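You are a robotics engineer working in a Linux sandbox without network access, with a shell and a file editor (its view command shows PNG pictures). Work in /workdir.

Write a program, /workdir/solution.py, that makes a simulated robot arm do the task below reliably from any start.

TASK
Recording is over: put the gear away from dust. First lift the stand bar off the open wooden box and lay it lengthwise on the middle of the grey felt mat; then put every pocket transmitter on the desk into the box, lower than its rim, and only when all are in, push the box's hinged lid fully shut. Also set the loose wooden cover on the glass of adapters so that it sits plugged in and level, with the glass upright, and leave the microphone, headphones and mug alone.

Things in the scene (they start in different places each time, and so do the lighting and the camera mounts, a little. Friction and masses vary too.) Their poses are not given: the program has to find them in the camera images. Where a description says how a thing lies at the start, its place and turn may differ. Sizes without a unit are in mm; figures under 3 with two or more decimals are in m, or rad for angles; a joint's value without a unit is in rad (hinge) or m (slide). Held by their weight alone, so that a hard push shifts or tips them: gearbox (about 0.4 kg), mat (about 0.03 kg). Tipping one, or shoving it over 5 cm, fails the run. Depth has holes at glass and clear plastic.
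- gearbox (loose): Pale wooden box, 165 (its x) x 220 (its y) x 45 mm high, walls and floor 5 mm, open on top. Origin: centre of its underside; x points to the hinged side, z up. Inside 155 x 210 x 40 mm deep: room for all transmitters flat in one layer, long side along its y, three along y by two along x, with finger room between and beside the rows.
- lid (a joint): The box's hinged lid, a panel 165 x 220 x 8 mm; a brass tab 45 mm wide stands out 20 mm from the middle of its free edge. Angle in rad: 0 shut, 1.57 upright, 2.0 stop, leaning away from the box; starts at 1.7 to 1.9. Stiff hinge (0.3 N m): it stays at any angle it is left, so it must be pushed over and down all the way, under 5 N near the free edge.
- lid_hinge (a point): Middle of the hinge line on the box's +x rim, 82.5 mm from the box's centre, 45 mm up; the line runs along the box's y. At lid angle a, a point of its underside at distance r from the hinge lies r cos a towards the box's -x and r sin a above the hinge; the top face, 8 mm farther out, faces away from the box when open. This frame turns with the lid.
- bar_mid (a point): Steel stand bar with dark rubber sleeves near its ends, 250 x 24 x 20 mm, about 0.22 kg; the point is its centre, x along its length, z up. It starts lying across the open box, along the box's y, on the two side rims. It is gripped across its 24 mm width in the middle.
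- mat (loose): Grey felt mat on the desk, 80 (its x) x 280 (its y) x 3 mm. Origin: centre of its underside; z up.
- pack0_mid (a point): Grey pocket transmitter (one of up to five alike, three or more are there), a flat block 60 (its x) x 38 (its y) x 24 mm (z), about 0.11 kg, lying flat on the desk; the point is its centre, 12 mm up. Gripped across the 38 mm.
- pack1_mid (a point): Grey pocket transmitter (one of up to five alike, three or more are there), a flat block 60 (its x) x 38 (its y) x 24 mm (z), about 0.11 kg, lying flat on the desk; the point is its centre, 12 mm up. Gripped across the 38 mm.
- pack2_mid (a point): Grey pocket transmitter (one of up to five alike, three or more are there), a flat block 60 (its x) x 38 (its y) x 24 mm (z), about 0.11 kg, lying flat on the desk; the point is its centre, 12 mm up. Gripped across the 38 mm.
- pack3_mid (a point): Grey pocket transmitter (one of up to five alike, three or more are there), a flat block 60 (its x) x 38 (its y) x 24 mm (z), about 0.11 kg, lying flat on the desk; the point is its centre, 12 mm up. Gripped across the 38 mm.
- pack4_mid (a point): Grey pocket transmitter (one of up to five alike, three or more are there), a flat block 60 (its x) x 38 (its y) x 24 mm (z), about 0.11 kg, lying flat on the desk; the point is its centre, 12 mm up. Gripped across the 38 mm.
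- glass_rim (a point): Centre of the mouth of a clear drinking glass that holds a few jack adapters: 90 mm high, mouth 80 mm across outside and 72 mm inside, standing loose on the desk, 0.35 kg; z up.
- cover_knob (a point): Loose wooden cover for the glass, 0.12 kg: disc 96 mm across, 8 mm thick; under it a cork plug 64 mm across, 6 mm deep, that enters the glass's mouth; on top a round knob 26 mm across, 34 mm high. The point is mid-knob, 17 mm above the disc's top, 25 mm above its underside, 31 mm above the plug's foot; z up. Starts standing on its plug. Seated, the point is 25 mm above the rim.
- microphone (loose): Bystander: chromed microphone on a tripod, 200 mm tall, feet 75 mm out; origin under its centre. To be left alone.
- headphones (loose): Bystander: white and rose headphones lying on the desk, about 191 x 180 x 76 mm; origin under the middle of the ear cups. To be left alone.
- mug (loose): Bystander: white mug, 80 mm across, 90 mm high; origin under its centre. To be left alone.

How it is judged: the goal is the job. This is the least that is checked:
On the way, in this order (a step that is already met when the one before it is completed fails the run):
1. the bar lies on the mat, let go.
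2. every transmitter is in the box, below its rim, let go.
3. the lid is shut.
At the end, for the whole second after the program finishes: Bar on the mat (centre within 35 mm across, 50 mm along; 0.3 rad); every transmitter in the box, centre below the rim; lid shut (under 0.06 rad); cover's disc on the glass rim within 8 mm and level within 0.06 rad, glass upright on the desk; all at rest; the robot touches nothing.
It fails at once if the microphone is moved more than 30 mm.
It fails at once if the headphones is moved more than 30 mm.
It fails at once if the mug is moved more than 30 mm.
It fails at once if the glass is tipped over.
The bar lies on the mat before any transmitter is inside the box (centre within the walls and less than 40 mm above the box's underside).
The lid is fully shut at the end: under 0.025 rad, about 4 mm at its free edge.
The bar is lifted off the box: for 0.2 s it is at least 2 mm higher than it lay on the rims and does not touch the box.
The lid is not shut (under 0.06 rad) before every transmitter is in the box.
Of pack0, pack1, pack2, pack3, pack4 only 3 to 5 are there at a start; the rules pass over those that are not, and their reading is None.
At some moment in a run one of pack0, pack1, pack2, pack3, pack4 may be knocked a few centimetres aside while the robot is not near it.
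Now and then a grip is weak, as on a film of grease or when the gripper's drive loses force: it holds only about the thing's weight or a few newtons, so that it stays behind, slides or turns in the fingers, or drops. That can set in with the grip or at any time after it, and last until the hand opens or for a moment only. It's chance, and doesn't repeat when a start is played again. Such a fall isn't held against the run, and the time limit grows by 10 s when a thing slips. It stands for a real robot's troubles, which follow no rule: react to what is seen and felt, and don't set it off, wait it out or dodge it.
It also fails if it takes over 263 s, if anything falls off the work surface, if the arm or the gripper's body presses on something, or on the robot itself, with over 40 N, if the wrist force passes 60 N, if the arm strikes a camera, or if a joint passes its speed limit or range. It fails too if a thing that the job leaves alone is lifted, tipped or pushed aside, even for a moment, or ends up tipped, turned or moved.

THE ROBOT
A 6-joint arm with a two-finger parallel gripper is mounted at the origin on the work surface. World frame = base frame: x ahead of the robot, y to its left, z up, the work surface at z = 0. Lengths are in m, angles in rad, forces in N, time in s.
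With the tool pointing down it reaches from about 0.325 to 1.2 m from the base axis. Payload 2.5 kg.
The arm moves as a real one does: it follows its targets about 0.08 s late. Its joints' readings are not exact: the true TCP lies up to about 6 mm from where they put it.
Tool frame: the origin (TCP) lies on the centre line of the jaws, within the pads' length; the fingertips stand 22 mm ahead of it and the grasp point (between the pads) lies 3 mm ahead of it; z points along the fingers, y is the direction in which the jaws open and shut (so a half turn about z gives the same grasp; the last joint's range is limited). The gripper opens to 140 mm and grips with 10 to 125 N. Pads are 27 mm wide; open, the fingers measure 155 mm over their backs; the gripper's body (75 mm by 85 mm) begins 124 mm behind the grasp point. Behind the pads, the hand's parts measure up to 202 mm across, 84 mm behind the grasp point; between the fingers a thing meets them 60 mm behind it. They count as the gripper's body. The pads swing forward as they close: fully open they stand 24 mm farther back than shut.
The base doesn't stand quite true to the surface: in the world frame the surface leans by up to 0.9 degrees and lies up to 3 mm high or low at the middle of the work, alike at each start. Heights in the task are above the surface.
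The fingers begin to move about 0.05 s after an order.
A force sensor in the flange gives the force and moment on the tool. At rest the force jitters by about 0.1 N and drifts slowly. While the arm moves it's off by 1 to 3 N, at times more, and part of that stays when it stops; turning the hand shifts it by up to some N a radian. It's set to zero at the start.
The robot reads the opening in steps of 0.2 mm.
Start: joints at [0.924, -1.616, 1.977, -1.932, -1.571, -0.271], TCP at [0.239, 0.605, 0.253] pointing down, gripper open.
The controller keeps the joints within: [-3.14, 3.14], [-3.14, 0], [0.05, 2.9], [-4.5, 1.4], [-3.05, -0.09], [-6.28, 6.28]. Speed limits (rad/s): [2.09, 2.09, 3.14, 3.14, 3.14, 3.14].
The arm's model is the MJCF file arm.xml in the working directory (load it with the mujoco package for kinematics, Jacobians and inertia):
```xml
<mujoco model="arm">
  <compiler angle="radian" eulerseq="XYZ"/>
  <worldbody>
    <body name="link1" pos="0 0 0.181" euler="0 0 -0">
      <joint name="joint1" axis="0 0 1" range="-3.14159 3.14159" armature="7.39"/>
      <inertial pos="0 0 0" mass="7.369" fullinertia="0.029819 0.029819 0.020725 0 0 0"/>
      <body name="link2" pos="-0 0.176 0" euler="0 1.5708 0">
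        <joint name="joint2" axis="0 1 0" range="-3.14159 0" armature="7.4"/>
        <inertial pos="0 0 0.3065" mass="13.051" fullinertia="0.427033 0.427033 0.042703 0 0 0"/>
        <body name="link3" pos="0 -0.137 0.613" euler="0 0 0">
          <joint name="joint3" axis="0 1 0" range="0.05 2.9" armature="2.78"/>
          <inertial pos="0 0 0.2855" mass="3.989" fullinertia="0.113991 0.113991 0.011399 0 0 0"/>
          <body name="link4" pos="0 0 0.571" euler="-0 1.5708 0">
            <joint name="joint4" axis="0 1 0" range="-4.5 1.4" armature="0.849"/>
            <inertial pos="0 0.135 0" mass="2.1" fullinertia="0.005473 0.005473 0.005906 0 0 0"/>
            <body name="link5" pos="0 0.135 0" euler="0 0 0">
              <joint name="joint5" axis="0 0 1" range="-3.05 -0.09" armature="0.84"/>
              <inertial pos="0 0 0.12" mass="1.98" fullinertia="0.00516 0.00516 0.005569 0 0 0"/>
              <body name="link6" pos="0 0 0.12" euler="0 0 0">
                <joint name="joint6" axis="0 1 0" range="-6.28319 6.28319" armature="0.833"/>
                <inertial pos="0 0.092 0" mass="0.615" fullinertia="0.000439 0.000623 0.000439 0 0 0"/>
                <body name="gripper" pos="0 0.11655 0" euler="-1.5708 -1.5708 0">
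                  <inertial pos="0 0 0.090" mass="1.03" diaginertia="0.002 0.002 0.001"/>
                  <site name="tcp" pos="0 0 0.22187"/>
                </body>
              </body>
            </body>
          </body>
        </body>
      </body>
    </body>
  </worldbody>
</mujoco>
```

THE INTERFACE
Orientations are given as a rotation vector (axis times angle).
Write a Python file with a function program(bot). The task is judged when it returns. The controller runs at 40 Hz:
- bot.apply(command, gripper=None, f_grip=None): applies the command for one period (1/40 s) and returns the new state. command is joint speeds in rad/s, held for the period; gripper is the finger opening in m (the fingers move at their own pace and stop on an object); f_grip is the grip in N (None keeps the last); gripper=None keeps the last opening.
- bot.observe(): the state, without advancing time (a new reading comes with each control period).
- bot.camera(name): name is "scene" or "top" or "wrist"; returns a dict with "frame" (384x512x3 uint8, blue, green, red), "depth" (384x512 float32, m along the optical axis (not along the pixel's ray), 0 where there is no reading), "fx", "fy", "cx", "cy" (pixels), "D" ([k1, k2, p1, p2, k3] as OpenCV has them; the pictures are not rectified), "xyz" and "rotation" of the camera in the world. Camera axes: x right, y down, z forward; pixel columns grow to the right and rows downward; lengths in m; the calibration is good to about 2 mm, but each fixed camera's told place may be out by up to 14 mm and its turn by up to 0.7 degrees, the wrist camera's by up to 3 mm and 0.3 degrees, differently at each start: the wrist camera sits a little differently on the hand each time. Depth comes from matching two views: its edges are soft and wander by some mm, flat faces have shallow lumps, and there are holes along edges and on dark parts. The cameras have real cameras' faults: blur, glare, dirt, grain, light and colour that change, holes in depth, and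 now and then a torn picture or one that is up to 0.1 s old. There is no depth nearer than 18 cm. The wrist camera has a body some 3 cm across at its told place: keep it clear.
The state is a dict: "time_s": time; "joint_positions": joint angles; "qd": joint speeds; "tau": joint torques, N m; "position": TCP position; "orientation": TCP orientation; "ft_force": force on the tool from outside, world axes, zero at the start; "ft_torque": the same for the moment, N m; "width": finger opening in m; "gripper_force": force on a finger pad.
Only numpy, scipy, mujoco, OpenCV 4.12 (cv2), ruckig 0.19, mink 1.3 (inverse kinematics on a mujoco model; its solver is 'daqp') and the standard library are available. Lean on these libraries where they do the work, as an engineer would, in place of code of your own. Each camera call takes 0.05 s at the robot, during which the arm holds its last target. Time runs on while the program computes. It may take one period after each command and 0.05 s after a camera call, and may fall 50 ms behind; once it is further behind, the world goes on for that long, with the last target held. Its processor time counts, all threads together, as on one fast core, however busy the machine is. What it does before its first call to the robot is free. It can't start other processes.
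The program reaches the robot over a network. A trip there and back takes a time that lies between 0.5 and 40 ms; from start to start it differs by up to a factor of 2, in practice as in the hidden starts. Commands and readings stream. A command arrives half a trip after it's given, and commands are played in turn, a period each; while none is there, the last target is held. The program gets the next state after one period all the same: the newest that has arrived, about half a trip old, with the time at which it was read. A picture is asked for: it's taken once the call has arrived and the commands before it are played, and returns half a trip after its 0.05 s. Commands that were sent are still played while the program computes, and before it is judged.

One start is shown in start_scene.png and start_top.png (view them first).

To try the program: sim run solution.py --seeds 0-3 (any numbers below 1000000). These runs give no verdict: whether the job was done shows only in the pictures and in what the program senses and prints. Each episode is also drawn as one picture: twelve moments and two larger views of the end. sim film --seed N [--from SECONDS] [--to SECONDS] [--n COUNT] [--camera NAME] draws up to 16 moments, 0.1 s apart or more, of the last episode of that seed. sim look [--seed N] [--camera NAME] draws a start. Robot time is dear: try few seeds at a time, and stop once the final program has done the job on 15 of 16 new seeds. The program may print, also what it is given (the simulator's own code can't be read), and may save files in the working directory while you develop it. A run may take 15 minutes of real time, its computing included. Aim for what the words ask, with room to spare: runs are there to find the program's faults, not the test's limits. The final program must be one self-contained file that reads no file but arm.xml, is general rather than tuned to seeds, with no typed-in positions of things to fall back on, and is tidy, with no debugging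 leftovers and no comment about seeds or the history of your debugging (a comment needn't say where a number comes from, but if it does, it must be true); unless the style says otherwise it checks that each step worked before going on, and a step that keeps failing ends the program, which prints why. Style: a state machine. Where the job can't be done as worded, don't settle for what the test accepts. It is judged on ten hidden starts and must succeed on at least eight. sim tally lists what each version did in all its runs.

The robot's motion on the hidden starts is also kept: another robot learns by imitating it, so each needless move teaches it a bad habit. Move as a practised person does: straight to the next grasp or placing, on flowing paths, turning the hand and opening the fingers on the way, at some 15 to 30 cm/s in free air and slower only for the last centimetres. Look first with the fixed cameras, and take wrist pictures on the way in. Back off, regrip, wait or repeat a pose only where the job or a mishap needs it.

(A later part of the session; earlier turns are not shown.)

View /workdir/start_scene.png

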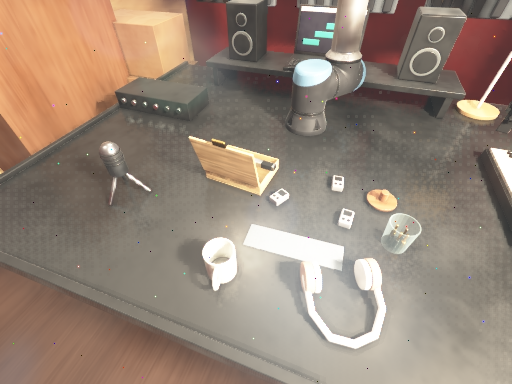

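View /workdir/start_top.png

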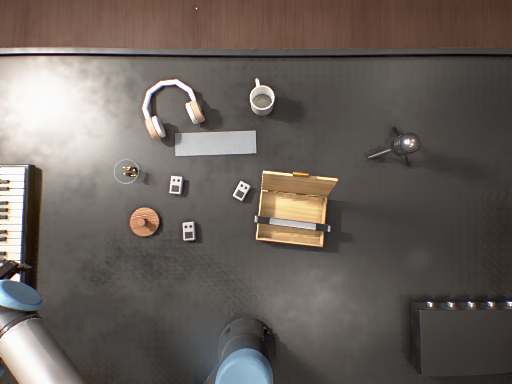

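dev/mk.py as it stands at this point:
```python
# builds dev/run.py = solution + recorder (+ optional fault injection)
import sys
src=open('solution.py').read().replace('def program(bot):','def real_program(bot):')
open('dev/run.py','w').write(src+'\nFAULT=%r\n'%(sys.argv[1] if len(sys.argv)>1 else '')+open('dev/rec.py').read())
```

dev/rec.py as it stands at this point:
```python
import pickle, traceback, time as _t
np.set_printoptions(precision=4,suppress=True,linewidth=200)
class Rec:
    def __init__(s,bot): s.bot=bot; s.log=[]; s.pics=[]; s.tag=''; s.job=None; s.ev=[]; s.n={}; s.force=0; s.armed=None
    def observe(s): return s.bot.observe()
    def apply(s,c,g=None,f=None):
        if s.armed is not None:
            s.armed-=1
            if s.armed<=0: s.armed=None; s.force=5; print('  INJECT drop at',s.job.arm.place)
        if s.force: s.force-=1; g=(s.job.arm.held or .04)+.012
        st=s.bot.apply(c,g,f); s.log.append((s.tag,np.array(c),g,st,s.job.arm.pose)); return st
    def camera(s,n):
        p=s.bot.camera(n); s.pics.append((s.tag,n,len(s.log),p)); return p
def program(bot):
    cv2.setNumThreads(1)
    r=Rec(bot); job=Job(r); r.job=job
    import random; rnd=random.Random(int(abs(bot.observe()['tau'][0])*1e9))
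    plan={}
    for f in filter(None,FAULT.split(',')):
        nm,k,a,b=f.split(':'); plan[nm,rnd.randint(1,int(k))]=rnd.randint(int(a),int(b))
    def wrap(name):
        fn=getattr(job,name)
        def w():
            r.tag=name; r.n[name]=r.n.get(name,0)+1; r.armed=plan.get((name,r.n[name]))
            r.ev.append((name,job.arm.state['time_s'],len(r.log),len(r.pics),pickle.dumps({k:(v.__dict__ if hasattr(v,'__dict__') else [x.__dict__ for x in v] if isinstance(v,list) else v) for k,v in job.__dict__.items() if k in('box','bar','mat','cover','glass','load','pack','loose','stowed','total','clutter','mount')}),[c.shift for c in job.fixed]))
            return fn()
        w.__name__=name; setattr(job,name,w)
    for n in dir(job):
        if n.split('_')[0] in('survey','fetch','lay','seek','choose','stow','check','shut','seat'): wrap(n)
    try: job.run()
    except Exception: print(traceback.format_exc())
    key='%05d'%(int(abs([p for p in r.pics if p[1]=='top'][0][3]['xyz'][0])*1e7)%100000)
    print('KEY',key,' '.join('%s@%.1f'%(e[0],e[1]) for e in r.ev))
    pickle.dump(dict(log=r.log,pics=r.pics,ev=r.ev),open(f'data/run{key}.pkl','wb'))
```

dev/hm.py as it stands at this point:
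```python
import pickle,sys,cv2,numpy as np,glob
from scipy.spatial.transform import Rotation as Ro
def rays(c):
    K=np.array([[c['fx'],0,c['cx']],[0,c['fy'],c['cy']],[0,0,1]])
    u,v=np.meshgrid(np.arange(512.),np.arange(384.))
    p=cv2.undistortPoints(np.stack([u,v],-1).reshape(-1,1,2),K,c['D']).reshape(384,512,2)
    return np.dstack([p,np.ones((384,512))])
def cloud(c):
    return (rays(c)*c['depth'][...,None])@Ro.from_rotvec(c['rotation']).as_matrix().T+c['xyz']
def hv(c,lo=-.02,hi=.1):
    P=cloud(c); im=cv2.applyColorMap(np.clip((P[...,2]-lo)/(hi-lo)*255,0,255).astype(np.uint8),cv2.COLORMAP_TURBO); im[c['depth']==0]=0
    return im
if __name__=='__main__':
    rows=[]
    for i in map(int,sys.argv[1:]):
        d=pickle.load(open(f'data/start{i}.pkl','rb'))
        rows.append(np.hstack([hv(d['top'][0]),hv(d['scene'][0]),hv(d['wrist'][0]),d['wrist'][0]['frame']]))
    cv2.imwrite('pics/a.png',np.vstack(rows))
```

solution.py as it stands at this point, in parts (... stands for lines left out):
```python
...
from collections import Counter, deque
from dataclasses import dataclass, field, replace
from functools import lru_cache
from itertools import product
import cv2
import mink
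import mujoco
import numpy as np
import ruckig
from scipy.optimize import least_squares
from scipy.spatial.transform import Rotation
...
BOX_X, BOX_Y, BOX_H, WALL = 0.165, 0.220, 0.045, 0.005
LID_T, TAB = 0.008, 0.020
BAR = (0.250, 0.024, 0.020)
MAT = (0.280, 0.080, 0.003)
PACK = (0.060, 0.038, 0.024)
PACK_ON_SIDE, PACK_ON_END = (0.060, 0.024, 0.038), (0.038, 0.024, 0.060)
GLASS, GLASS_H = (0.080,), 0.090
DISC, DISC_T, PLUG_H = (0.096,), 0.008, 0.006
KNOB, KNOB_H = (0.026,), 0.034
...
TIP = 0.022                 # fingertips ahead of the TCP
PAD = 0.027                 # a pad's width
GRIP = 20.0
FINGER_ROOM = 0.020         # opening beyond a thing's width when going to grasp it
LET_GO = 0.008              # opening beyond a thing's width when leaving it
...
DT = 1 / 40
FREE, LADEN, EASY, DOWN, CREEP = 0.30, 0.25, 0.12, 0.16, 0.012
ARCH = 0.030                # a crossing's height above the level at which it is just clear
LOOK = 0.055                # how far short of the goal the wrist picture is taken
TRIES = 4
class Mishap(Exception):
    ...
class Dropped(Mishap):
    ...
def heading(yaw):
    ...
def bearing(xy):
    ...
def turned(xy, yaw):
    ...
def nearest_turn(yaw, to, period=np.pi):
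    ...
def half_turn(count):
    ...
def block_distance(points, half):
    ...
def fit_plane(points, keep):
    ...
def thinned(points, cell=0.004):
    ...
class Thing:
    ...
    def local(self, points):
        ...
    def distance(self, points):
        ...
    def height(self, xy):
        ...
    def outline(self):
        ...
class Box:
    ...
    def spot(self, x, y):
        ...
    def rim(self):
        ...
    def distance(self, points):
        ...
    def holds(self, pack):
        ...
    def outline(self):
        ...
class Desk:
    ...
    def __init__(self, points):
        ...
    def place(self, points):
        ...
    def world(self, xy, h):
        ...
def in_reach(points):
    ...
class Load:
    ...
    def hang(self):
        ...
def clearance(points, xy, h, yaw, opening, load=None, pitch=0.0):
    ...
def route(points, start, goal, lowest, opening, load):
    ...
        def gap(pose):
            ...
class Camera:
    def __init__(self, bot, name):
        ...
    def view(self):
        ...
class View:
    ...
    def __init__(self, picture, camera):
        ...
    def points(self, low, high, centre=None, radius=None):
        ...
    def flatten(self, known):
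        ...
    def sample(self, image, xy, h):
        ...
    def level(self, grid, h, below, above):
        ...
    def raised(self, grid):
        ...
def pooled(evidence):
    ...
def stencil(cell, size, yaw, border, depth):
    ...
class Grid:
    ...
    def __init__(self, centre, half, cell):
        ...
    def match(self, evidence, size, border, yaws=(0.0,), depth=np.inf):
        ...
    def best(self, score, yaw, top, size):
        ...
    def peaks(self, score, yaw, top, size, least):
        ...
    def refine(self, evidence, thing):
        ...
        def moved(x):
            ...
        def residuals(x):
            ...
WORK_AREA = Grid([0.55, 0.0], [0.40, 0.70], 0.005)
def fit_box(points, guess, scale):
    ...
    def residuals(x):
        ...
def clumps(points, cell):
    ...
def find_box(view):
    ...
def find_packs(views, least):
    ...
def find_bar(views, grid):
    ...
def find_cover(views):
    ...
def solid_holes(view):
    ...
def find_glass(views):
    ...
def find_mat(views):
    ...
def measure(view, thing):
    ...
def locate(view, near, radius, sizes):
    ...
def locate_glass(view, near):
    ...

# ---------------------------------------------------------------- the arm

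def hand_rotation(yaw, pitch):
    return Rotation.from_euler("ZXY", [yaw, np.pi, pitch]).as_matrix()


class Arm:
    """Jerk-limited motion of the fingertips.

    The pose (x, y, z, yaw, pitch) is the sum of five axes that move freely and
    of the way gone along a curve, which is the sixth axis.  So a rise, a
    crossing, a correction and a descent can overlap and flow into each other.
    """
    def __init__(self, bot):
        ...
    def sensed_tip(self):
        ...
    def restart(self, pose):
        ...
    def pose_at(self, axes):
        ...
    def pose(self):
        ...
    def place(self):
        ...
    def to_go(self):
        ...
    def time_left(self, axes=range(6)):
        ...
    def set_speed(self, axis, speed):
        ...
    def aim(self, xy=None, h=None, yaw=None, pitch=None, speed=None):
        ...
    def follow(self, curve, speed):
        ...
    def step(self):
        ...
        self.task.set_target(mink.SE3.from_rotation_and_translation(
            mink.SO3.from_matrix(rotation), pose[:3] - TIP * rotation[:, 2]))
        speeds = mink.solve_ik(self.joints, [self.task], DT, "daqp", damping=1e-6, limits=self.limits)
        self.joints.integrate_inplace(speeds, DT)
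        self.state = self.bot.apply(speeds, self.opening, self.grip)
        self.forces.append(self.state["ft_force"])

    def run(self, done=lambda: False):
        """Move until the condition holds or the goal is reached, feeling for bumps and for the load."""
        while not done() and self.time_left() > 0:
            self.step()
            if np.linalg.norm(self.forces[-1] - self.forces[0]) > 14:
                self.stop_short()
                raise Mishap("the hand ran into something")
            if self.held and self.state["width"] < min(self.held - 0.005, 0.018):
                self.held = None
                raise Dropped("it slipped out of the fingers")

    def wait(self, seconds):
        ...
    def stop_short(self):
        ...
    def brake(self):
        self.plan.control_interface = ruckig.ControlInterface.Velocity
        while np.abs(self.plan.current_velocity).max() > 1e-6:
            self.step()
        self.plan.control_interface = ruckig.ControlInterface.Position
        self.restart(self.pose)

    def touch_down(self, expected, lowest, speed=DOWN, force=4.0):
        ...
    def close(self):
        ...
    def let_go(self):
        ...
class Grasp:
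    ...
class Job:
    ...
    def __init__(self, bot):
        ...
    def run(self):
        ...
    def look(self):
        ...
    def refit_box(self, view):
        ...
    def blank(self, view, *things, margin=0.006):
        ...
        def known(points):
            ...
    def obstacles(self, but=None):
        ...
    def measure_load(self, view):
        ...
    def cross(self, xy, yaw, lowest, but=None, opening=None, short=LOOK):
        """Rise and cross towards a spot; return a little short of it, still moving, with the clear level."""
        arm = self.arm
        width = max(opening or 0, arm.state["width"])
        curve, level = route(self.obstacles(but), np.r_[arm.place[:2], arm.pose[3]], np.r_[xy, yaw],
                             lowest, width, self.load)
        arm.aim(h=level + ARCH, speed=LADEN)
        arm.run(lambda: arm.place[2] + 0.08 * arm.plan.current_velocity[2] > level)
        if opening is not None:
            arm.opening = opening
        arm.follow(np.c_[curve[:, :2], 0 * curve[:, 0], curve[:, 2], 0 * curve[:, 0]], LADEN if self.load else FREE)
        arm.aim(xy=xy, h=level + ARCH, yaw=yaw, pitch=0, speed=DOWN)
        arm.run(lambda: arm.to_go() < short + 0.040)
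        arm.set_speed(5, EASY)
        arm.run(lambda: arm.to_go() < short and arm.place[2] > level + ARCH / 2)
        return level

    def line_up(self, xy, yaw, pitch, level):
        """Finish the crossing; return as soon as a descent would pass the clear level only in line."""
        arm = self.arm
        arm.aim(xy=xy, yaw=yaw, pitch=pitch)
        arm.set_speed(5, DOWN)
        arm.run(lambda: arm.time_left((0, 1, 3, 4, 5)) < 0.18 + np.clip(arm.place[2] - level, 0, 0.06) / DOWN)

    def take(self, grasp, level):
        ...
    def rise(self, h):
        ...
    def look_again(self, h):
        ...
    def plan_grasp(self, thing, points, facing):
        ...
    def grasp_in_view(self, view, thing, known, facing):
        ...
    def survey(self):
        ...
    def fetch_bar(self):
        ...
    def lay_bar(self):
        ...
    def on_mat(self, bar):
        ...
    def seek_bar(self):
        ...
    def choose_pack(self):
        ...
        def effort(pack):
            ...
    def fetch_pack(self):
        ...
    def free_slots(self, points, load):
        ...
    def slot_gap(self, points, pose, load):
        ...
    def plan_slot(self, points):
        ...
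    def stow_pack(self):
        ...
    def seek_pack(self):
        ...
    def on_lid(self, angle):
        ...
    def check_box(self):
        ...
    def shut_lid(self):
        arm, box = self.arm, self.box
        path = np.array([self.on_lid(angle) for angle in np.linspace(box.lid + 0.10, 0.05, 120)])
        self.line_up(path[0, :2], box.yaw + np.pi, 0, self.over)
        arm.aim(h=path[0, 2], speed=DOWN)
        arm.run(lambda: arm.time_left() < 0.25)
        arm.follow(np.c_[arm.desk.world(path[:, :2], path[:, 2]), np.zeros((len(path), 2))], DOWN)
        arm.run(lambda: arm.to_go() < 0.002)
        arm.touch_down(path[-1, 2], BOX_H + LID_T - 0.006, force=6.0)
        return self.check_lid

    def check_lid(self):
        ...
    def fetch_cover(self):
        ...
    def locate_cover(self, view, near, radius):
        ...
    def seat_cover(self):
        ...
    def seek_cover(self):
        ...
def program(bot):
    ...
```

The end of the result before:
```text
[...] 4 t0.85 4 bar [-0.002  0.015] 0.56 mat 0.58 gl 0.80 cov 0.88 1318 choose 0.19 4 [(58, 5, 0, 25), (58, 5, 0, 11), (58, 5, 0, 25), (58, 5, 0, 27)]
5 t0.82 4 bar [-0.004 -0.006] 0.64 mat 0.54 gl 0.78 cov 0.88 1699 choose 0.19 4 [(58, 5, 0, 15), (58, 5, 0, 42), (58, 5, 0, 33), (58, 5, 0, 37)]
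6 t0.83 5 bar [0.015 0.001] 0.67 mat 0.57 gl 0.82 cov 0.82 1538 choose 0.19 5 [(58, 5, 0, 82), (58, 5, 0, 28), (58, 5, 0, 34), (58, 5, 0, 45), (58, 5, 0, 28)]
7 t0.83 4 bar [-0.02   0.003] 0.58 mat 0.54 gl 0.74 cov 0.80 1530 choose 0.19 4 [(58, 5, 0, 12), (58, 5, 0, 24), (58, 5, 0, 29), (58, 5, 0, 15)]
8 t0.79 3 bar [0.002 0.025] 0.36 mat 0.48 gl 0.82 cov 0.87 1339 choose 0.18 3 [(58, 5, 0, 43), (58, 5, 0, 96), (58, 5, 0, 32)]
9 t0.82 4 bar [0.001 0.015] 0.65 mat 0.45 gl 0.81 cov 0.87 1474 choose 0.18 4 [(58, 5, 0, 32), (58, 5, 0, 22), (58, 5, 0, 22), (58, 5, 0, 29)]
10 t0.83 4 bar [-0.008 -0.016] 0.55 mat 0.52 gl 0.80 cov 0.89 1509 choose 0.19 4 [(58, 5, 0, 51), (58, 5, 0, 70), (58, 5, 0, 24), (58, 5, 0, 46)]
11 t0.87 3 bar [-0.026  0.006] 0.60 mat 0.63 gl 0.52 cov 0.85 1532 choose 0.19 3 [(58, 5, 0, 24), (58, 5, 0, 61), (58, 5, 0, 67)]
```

```bash
cd /workdir; python dev/mk.py; time sim run dev/run.py --seeds 0-1
```

```text
seed 0: stopped at 263.01 s: out of time (263.01 s, 1.23 s of it while the program computed)
  peaks (forces smoothed over 0.04 s; joint_speed as a share of its limit): {'wrist_N': 3.92, 'joint_speed': 0.32}
seed 1: stopped at 263.01 s: out of time (263.01 s, 1.07 s of it while the program computed)
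  peaks (forces smoothed over 0.04 s; joint_speed as a share of its limit): {'wrist_N': 3.86, 'joint_speed': 0.34}
seed 0 drawn, picture: /workdir/pics/film_15_0.png
seed 1 drawn, picture: /workdir/pics/film_15_1.png
2 run

real	4m30.670s
user	0m0.023s
sys	0m0.014s
```

```bash
cd /workdir; cat > dev/t3.py <<'E'
import sys,pickle,time; sys.path.insert(0,'.')
from solution import *
np.set_printoptions(precision=4,suppress=True,linewidth=160)
class B:
    n=0
    def __init__(s,d): s.d=d
    def camera(s,n):
        if s.n: raise SystemExit('camera')
        return s.d[n][0]
    def observe(s): return s.d['state']
    def apply(s,*a):
        s.n+=1
        if s.n%10==0: print(s.n,j.arm.place,j.arm.pose[3:],j.arm.to_go(),j.arm.time_left())
        if s.n>300: raise RuntimeError
        return s.d['state']
j=Job(B(pickle.load(open(f'data/start1.pkl','rb')))); j.run()
E
python dev/t3.py 2>&1 | tail -50
```

View /workdir/pics/film_15_0.png

```text
10 [0.2374 0.6069 0.2365] [1.195 0.   ] 0.0 0.4522122342119777
20 [0.2389 0.6037 0.2895] [1.1951 0.    ] 0.852326621606458 3.2159665164659716
30 [0.2571 0.5638 0.2948] [1.1985 0.    ] 0.8084307882731246 5.286933032931943
40 [0.2878 0.4965 0.2879] [1.2154 0.    ] 0.7345399549397913 2.7159665164659708
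50 [0.3189 0.4284 0.2892] [1.244 0.   ] 0.6595399549397912 2.4659665164659708
60 [0.35   0.3604 0.2904] [1.2804 0.    ] 0.5845399549397915 2.2159665164659716
70 [0.381  0.2924 0.2916] [1.3211 0.    ] 0.5095399549397917 1.9659665164659719
80 [0.412  0.2244 0.2929] [1.3626 0.    ] 0.43453995493979203 1.7159665164659732
90 [0.4431 0.1563 0.2941] [1.4014 0.    ] 0.3595399549397923 1.465966516465974
100 [0.4742 0.0882 0.2954] [1.434 0.   ] 0.28453995493979256 1.215966516465975
110 [0.5053 0.0201 0.2966] [1.4566 0.    ] 0.20953995493979283 0.9659665164659762
120 [ 0.5364 -0.0481  0.2979] [1.4659 0.    ] 0.1345399549397931 0.715966516465977
130 [ 0.5672 -0.1156  0.2991] [1.4661 0.    ] 0.06037328827312649 0.5914464154249613
camera
```

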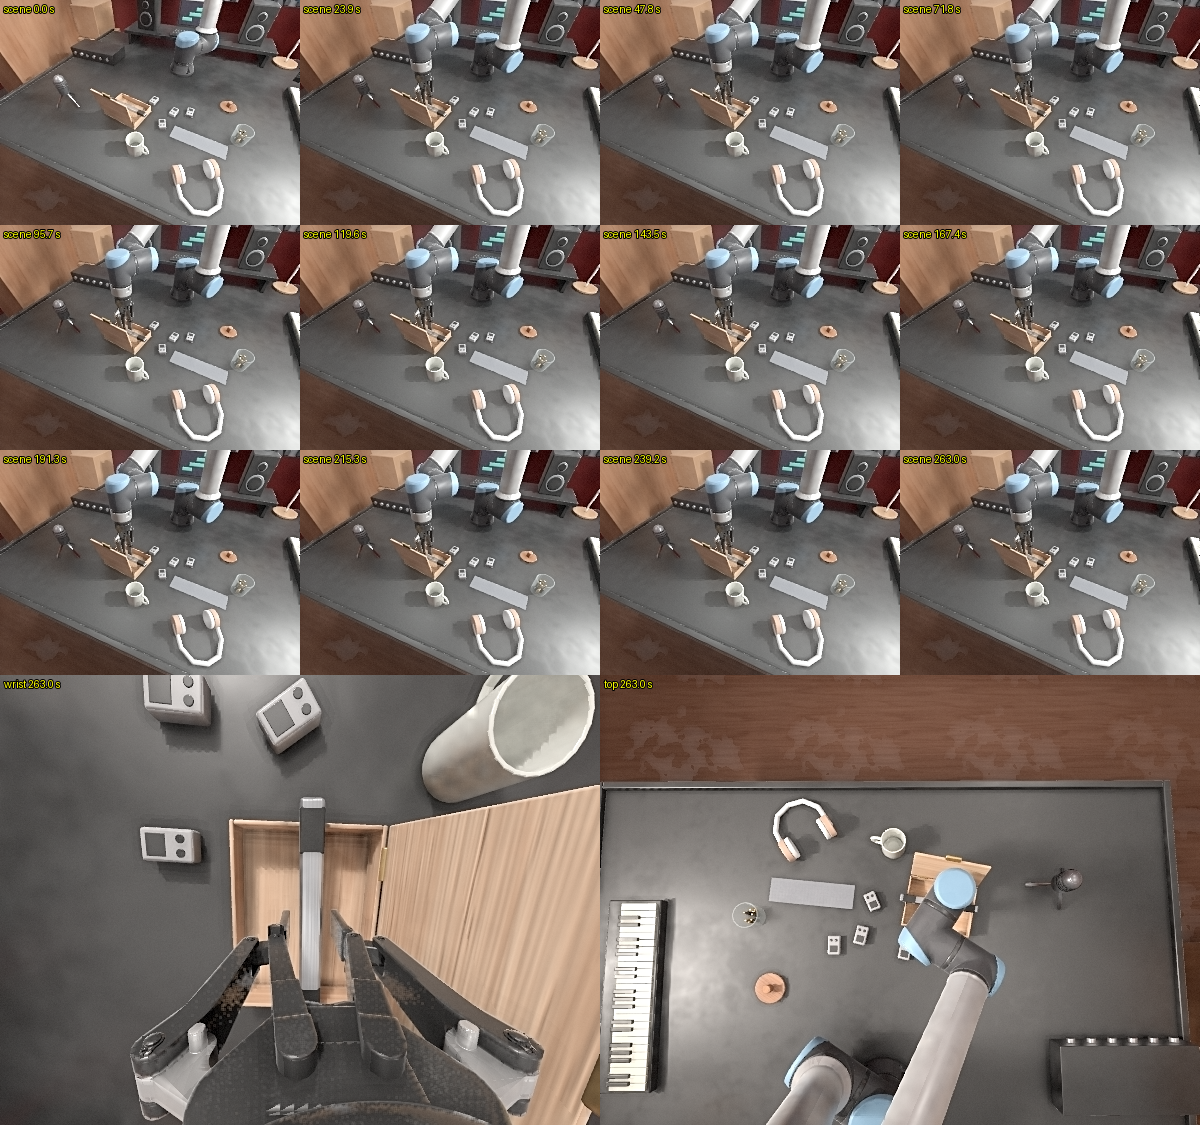

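```bash
cd /workdir; cat > /tmp/ed.py <<'E'
s=open('solution.py').read()
a=s.index('class Arm:'); b=s.index('    def run(self, done')
s=s[:a]+'''class Axis:
    """One coordinate, moving to its goal within limits of speed, acceleration and jerk."""

    def __init__(self, speed, acceleration, jerk):
        self.planner, self.plan, self.next = ruckig.Ruckig(1, DT), ruckig.InputParameter(1), ruckig.OutputParameter(1)
        self.plan.max_velocity, self.plan.max_acceleration, self.plan.max_jerk = [speed], [acceleration], [jerk]
        self.restart(0.0)

    at = property(lambda self: self.plan.current_position[0])
    speed = property(lambda self: self.plan.current_velocity[0])
    goal = property(lambda self: self.plan.target_position[0])

    def restart(self, at):
        self.plan.current_position = self.plan.target_position = [at]
        self.plan.current_velocity = self.plan.current_acceleration = [0.0]
        self.plan.control_interface = ruckig.ControlInterface.Position
        self.time_left = 0.0

    def aim(self, goal, speed=None):
        if abs(goal - self.goal) > 1e-6:
            self.plan.target_position, self.time_left = [goal], np.inf
        if speed:
            self.plan.max_velocity = [speed]

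    def shift(self, by):
        self.plan.current_position, self.plan.target_position = [self.at + by], [self.goal + by]

    def brake(self):
        self.plan.control_interface = ruckig.ControlInterface.Velocity

    def step(self):
        if self.time_left > 0:
            self.planner.update(self.plan, self.next)
            self.next.pass_to_input(self.plan)
            self.time_left = max(self.next.trajectory.duration - self.next.time, 0.0)


class Arm:
    """Jerk-limited motion of the fingertips.

    The pose (x, y, z, yaw, pitch) is the sum of five free axes and of the way
    gone along a curve.  So a rise, a crossing, a correction and a descent can
    overlap and flow into each other.
    """

    def __init__(self, bot):
        self.bot, self.state = bot, bot.observe()
        model = mujoco.MjModel.from_xml_path("arm.xml")
        self.joints = mink.Configuration(model, np.array(self.state["joint_positions"]))
        self.task = mink.FrameTask("tcp", "site", position_cost=1.0, orientation_cost=1.0)
        self.limits = [mink.ConfigurationLimit(model),
                       mink.VelocityLimit(model, {f"joint{i}": 1.6 if i < 3 else 2.6 for i in range(1, 7)})]
        self.lift, self.way = Axis(FREE, 1.1, 8.0), Axis(FREE, 0.8, 5.0)
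        self.axes = [Axis(0.15, 0.9, 7.0), Axis(0.15, 0.9, 7.0), self.lift, Axis(1.0, 5.0, 40.0), Axis(0.8, 3.0, 25.0)]
        rotation = Rotation.from_rotvec(self.state["orientation"]).as_matrix()
        self.restart(np.r_[self.sensed_tip(), bearing(rotation[:, 0]), 0])
        self.desk = None
        self.opening = self.state["width"]
        self.held = None                # the width of what is in the fingers
        self.forces = deque([self.state["ft_force"]], maxlen=12)

    def sensed_tip(self):
        return self.state["position"] + Rotation.from_rotvec(self.state["orientation"]).apply([0, 0, TIP])

    def restart(self, pose):
        for axis, at in zip([*self.axes, self.way], [*pose, 0.0]):
            axis.restart(at)
        self.lengths, self.curve = np.zeros(1), np.zeros((1, 5))

    def gone(self):
        return np.array([np.interp(self.way.at, self.lengths, column) for column in self.curve.T])

    @property
    def pose(self):
        return self.gone() + [axis.at for axis in self.axes]

    @property
    def place(self):
        return self.desk.place(self.pose[:3])

    def to_go(self):
        return self.way.goal - self.way.at

    def time_left(self, but=None):
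        return max(axis.time_left for axis in [*self.axes, self.way] if axis is not but)

    def pace(self, speed):
        self.way.aim(self.way.goal, speed)

    def aim(self, xy=None, h=None, yaw=None, pitch=None, speed=None):
        """Change parts of the goal; the speed is the vertical one."""
        goal = self.curve[-1] + [axis.goal for axis in self.axes]
        place = self.desk.place(goal[:3])
        goal[:3] = self.desk.world(place[:2] if xy is None else xy, place[2] if h is None else h)
        goal[3:] = goal[3] if yaw is None else yaw, goal[4] if pitch is None else pitch
        for axis, at in zip(self.axes, goal - self.curve[-1]):
            axis.aim(at, speed if axis is self.lift else None)

    def follow(self, xy, h, yaw, speed):
        """Set out along a curve, taken relative to its first point."""
        for axis, by in zip(self.axes, self.gone()):
            axis.shift(by)
        curve = np.c_[self.desk.world(xy, h), yaw, np.zeros(len(xy))]
        self.curve = curve - curve[0]
        steps = np.linalg.norm(np.diff(self.curve, axis=0) * [1, 1, 1, 0.14, 0], axis=1)
        self.lengths = np.r_[0, np.cumsum(steps + 1e-9)]
        self.way.restart(0.0)
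        self.way.aim(self.lengths[-1], speed)

    def step(self):
        for axis in [*self.axes, self.way]:
            axis.step()
        pose = self.pose
        rotation = hand_rotation(*pose[3:])
        self.task.set_target(mink.SE3.from_rotation_and_translation(
            mink.SO3.from_matrix(rotation), pose[:3] - TIP * rotation[:, 2]))
        speeds = mink.solve_ik(self.joints, [self.task], DT, "daqp", damping=1e-6, limits=self.limits)
        self.joints.integrate_inplace(speeds, DT)
        self.state = self.bot.apply(speeds, self.opening, GRIP)
        self.forces.append(self.state["ft_force"])

'''+s[b:]
a=s.index('        self.plan.control_interface = ruckig.ControlInterface.Velocity\n        while'); b=s.index('        self.restart(self.pose)')
s=s[:a]+'''        for axis in [*self.axes, self.way]:
            axis.brake()
        while self.time_left() > 0:
            self.step()
'''+s[b:]
for x,y in [('arm.plan.current_velocity[2]','arm.lift.speed'),
('arm.follow(np.c_[curve[:, :2], 0 * curve[:, 0], curve[:, 2], 0 * curve[:, 0]], LADEN','arm.follow(curve[:, :2], np.zeros(len(curve)), curve[:, 2], LADEN'),
('arm.set_speed(5, ','arm.pace('),('arm.time_left((0, 1, 3, 4, 5))','arm.time_left(but=arm.lift)'),
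('arm.follow(np.c_[arm.desk.world(path[:, :2], path[:, 2]), np.zeros((len(path), 2))], DOWN)','arm.follow(path[:, :2], path[:, 2], np.zeros(len(path)), DOWN)'),
('''        width = max(opening or 0, arm.state["width"])\n''','''        opening = arm.opening if opening is None else opening\n'''),
('lowest, width, self.load)','lowest, arm.held or opening, self.load)'),
('''        if opening is not None:\n            arm.opening = opening\n''','''        arm.opening = opening\n'''),
]:
    assert x in s,x; s=s.replace(x,y)
open('solution.py','w').write(s)
r=open('dev/rec.py').read()
r=r.replace("        if s.armed is not None:","        if s.log and s.log[-1][3]['time_s']>130: raise RuntimeError('dev watchdog')\n        if s.armed is not None:")
open('dev/rec.py','w').write(r)
E
python /tmp/ed.py; python dev/t3.py | tail -20;  python dev/mk.py; time sim run dev/run.py --seeds 0
```

```text
10 [0.2374 0.6069 0.2365] [1.195 0.   ] 0.0 0.45221223421197765
20 [0.2389 0.6037 0.2894] [1.1951 0.    ] 0.8524441186125381 3.216358173152906
30 [0.257  0.5639 0.3001] [1.1985 0.    ] 0.8085482852792047 2.9663581731529054
40 [0.2877 0.4967 0.3001] [1.2154 0.    ] 0.7346574519458714 2.7163581731529054
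50 [0.3188 0.4286 0.3001] [1.244 0.   ] 0.6596574519458713 2.466358173152905
60 [0.3499 0.3605 0.3001] [1.2803 0.    ] 0.5846574519458716 2.216358173152906
70 [0.3809 0.2925 0.3001] [1.3211 0.    ] 0.5096574519458719 1.9663581731529067
80 [0.412  0.2245 0.3001] [1.3626 0.    ] 0.43465745194587213 1.7163581731529076
90 [0.443  0.1565 0.3001] [1.4014 0.    ] 0.3596574519458724 1.4663581731529085
100 [0.4741 0.0884 0.3001] [1.4339 0.    ] 0.28465745194587266 1.2163581731529094
110 [0.5052 0.0202 0.3001] [1.4566 0.    ] 0.20965745194587293 0.9663581731529103
120 [ 0.5363 -0.048   0.3001] [1.4659 0.    ] 0.1346574519458732 0.7163581731529112
130 [ 0.5671 -0.1154  0.3001] [1.4661 0.    ] 0.060490785279206594 0.5934613585798351
seed 0: ran (54.74 s, 1.83 s of it while the program computed)
  peaks (forces smoothed over 0.04 s; joint_speed as a share of its limit): {'wrist_N': 15.36, 'joint_speed': 0.64}
  printed:
    15.5 s, stow_pack: the hand ran into something
    15.6 s, stow_pack: the hand ran into something
    44.7 s, check_lid: the hand ran into something
    seat 6.090229201345665e-05 True
    Thing(xy=array([0.5484, 0.4203]), yaw=np.float64(0.0), top=np.float64(0.09813855481620658), size=(0.096,), score=0.9176552686671319, slope=array([-0.0003,  0.0001])) Thing(xy=array([0.547 , 0.4208]), yaw=np.float64(0.0), top=0.09, size=(0.08,), score=0.9410609037328095, slope=array([0., 0.]))
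    Done: bar on the mat, 4 transmitters in the box, lid shut, cover on the glass.
    KEY 89621 survey@0.0 fetch_bar@0.0 lay_bar@4.8 choose_pack@8.6 fetch_pack@8.6 stow_pack@11.6 stow_pack@15.5 stow_pack@15.6 choose_pack@18.2 fetch_pack@18.2 stow_pack@20.9 choose_pack@23.8 fetch_pack@23.8 stow_pack@27.7 choose_pack@31.4 fetch_pack@31.4 stow_pack@34.8 choose_pack@38.9 check_box@38.9 shut_lid@41.0 check_lid@44.6 check_lid@44.7 fetch_cover@45.0 seat_cover@48.8 seek_cover@52.4
seed 0 drawn, picture: /workdir/pics/film_16_0.png
1 run
camera

real	1m14.082s
user	0m0.054s
sys	0m0.005s
```

View /workdir/pics/film_16_0.png

```bash
cd /workdir; cat > dev/plot.py <<'E'
import sys,pickle,cv2,numpy as np
from scipy.spatial.transform import Rotation as Ro
d=pickle.load(open(f'data/run{sys.argv[1]}.pkl','rb')); L=d['log']
t=np.array([l[3]['time_s'] for l in L]); t0,t1=(map(float,sys.argv[2:4]) if len(sys.argv)>2 else (0,t[-1]))
P=np.array([l[3]['position'] for l in L]); F=np.array([l[3]['ft_force'] for l in L]); T=np.array([l[3]['ft_torque'] for l in L])
V=np.gradient(P,t+np.arange(len(t))*1e-6,axis=0)
rows=[('tip z',[P[:,2]-.022],0,.3),('speed xy/z',[np.hypot(*V[:,:2].T),V[:,2]],-.3,.35),('F',F.T,-10,20),('T',T.T,-1,1),('width mm, grip N',[[l[3]['width']*1e3 for l in L],[l[3]['gripper_force'] for l in L]],0,85)]
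W,H=1900,200; im=np.full((H*len(rows),W,3),255,'u1'); X=lambda t:(t-t0)/(t1-t0)*W
for i,(n,ys,lo,hi) in enumerate(rows):
    sub=im[i*H:(i+1)*H]; cv2.line(sub,(0,int(hi/(hi-lo)*H)),(W,int(hi/(hi-lo)*H)),(200,)*3); cv2.line(sub,(0,0),(W,0),0)
    for y,c in zip(ys,[(0,0,220),(0,160,0),(220,0,0)]): cv2.polylines(sub,[np.int32(np.c_[X(t),(hi-np.array(y))/(hi-lo)*H])],False,c,1,cv2.LINE_AA)
    cv2.putText(sub,f'{n} {lo}..{hi}',(3,H-25),0,.5,0)
for k,e in enumerate(d['ev']):
    cv2.line(im,(int(X(e[1])),0),(int(X(e[1])),len(im)),(180,)*3); cv2.putText(im,'%s %.1f'%e[:2],(int(X(e[1])),12+14*(k%3)),0,.4,0)
cv2.imwrite('pics/a.png',im)
E
cat > dev/pics.py <<'E'
import sys,pickle; sys.path.insert(0,'dev')
from hm import *
d=pickle.load(open(f'data/run{sys.argv[1]}.pkl','rb'))
ps=[(i,p) for i,p in enumerate(d['pics']) if (str(i) in sys.argv[2:] if len(sys.argv)>2 else p[1]=='wrist')]
ims=[]
for i,p in ps:
    im=np.hstack([p[3]['frame'],hv(p[3],-.01,.13)]); cv2.putText(im,f"{i} {p[0]} {d['log'][max(p[2]-1,0)][3]['time_s']:.1f}",(5,25),0,.9,(0,255,0),2)
    ims.append(cv2.resize(im,None,fx=.6,fy=.6,interpolation=cv2.INTER_AREA) if len(ps)>8 else im)
n=3 if len(ps)>8 else 2
while len(ims)%n: ims.append(ims[0]*0)
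cv2.imwrite('pics/b.png',np.vstack([np.hstack(ims[i:i+n]) for i in range(0,len(ims),n)]))
E
python dev/plot.py 89621; python dev/pics.py 89621
```

View /workdir/pics/a.png

View /workdir/pics/b.png

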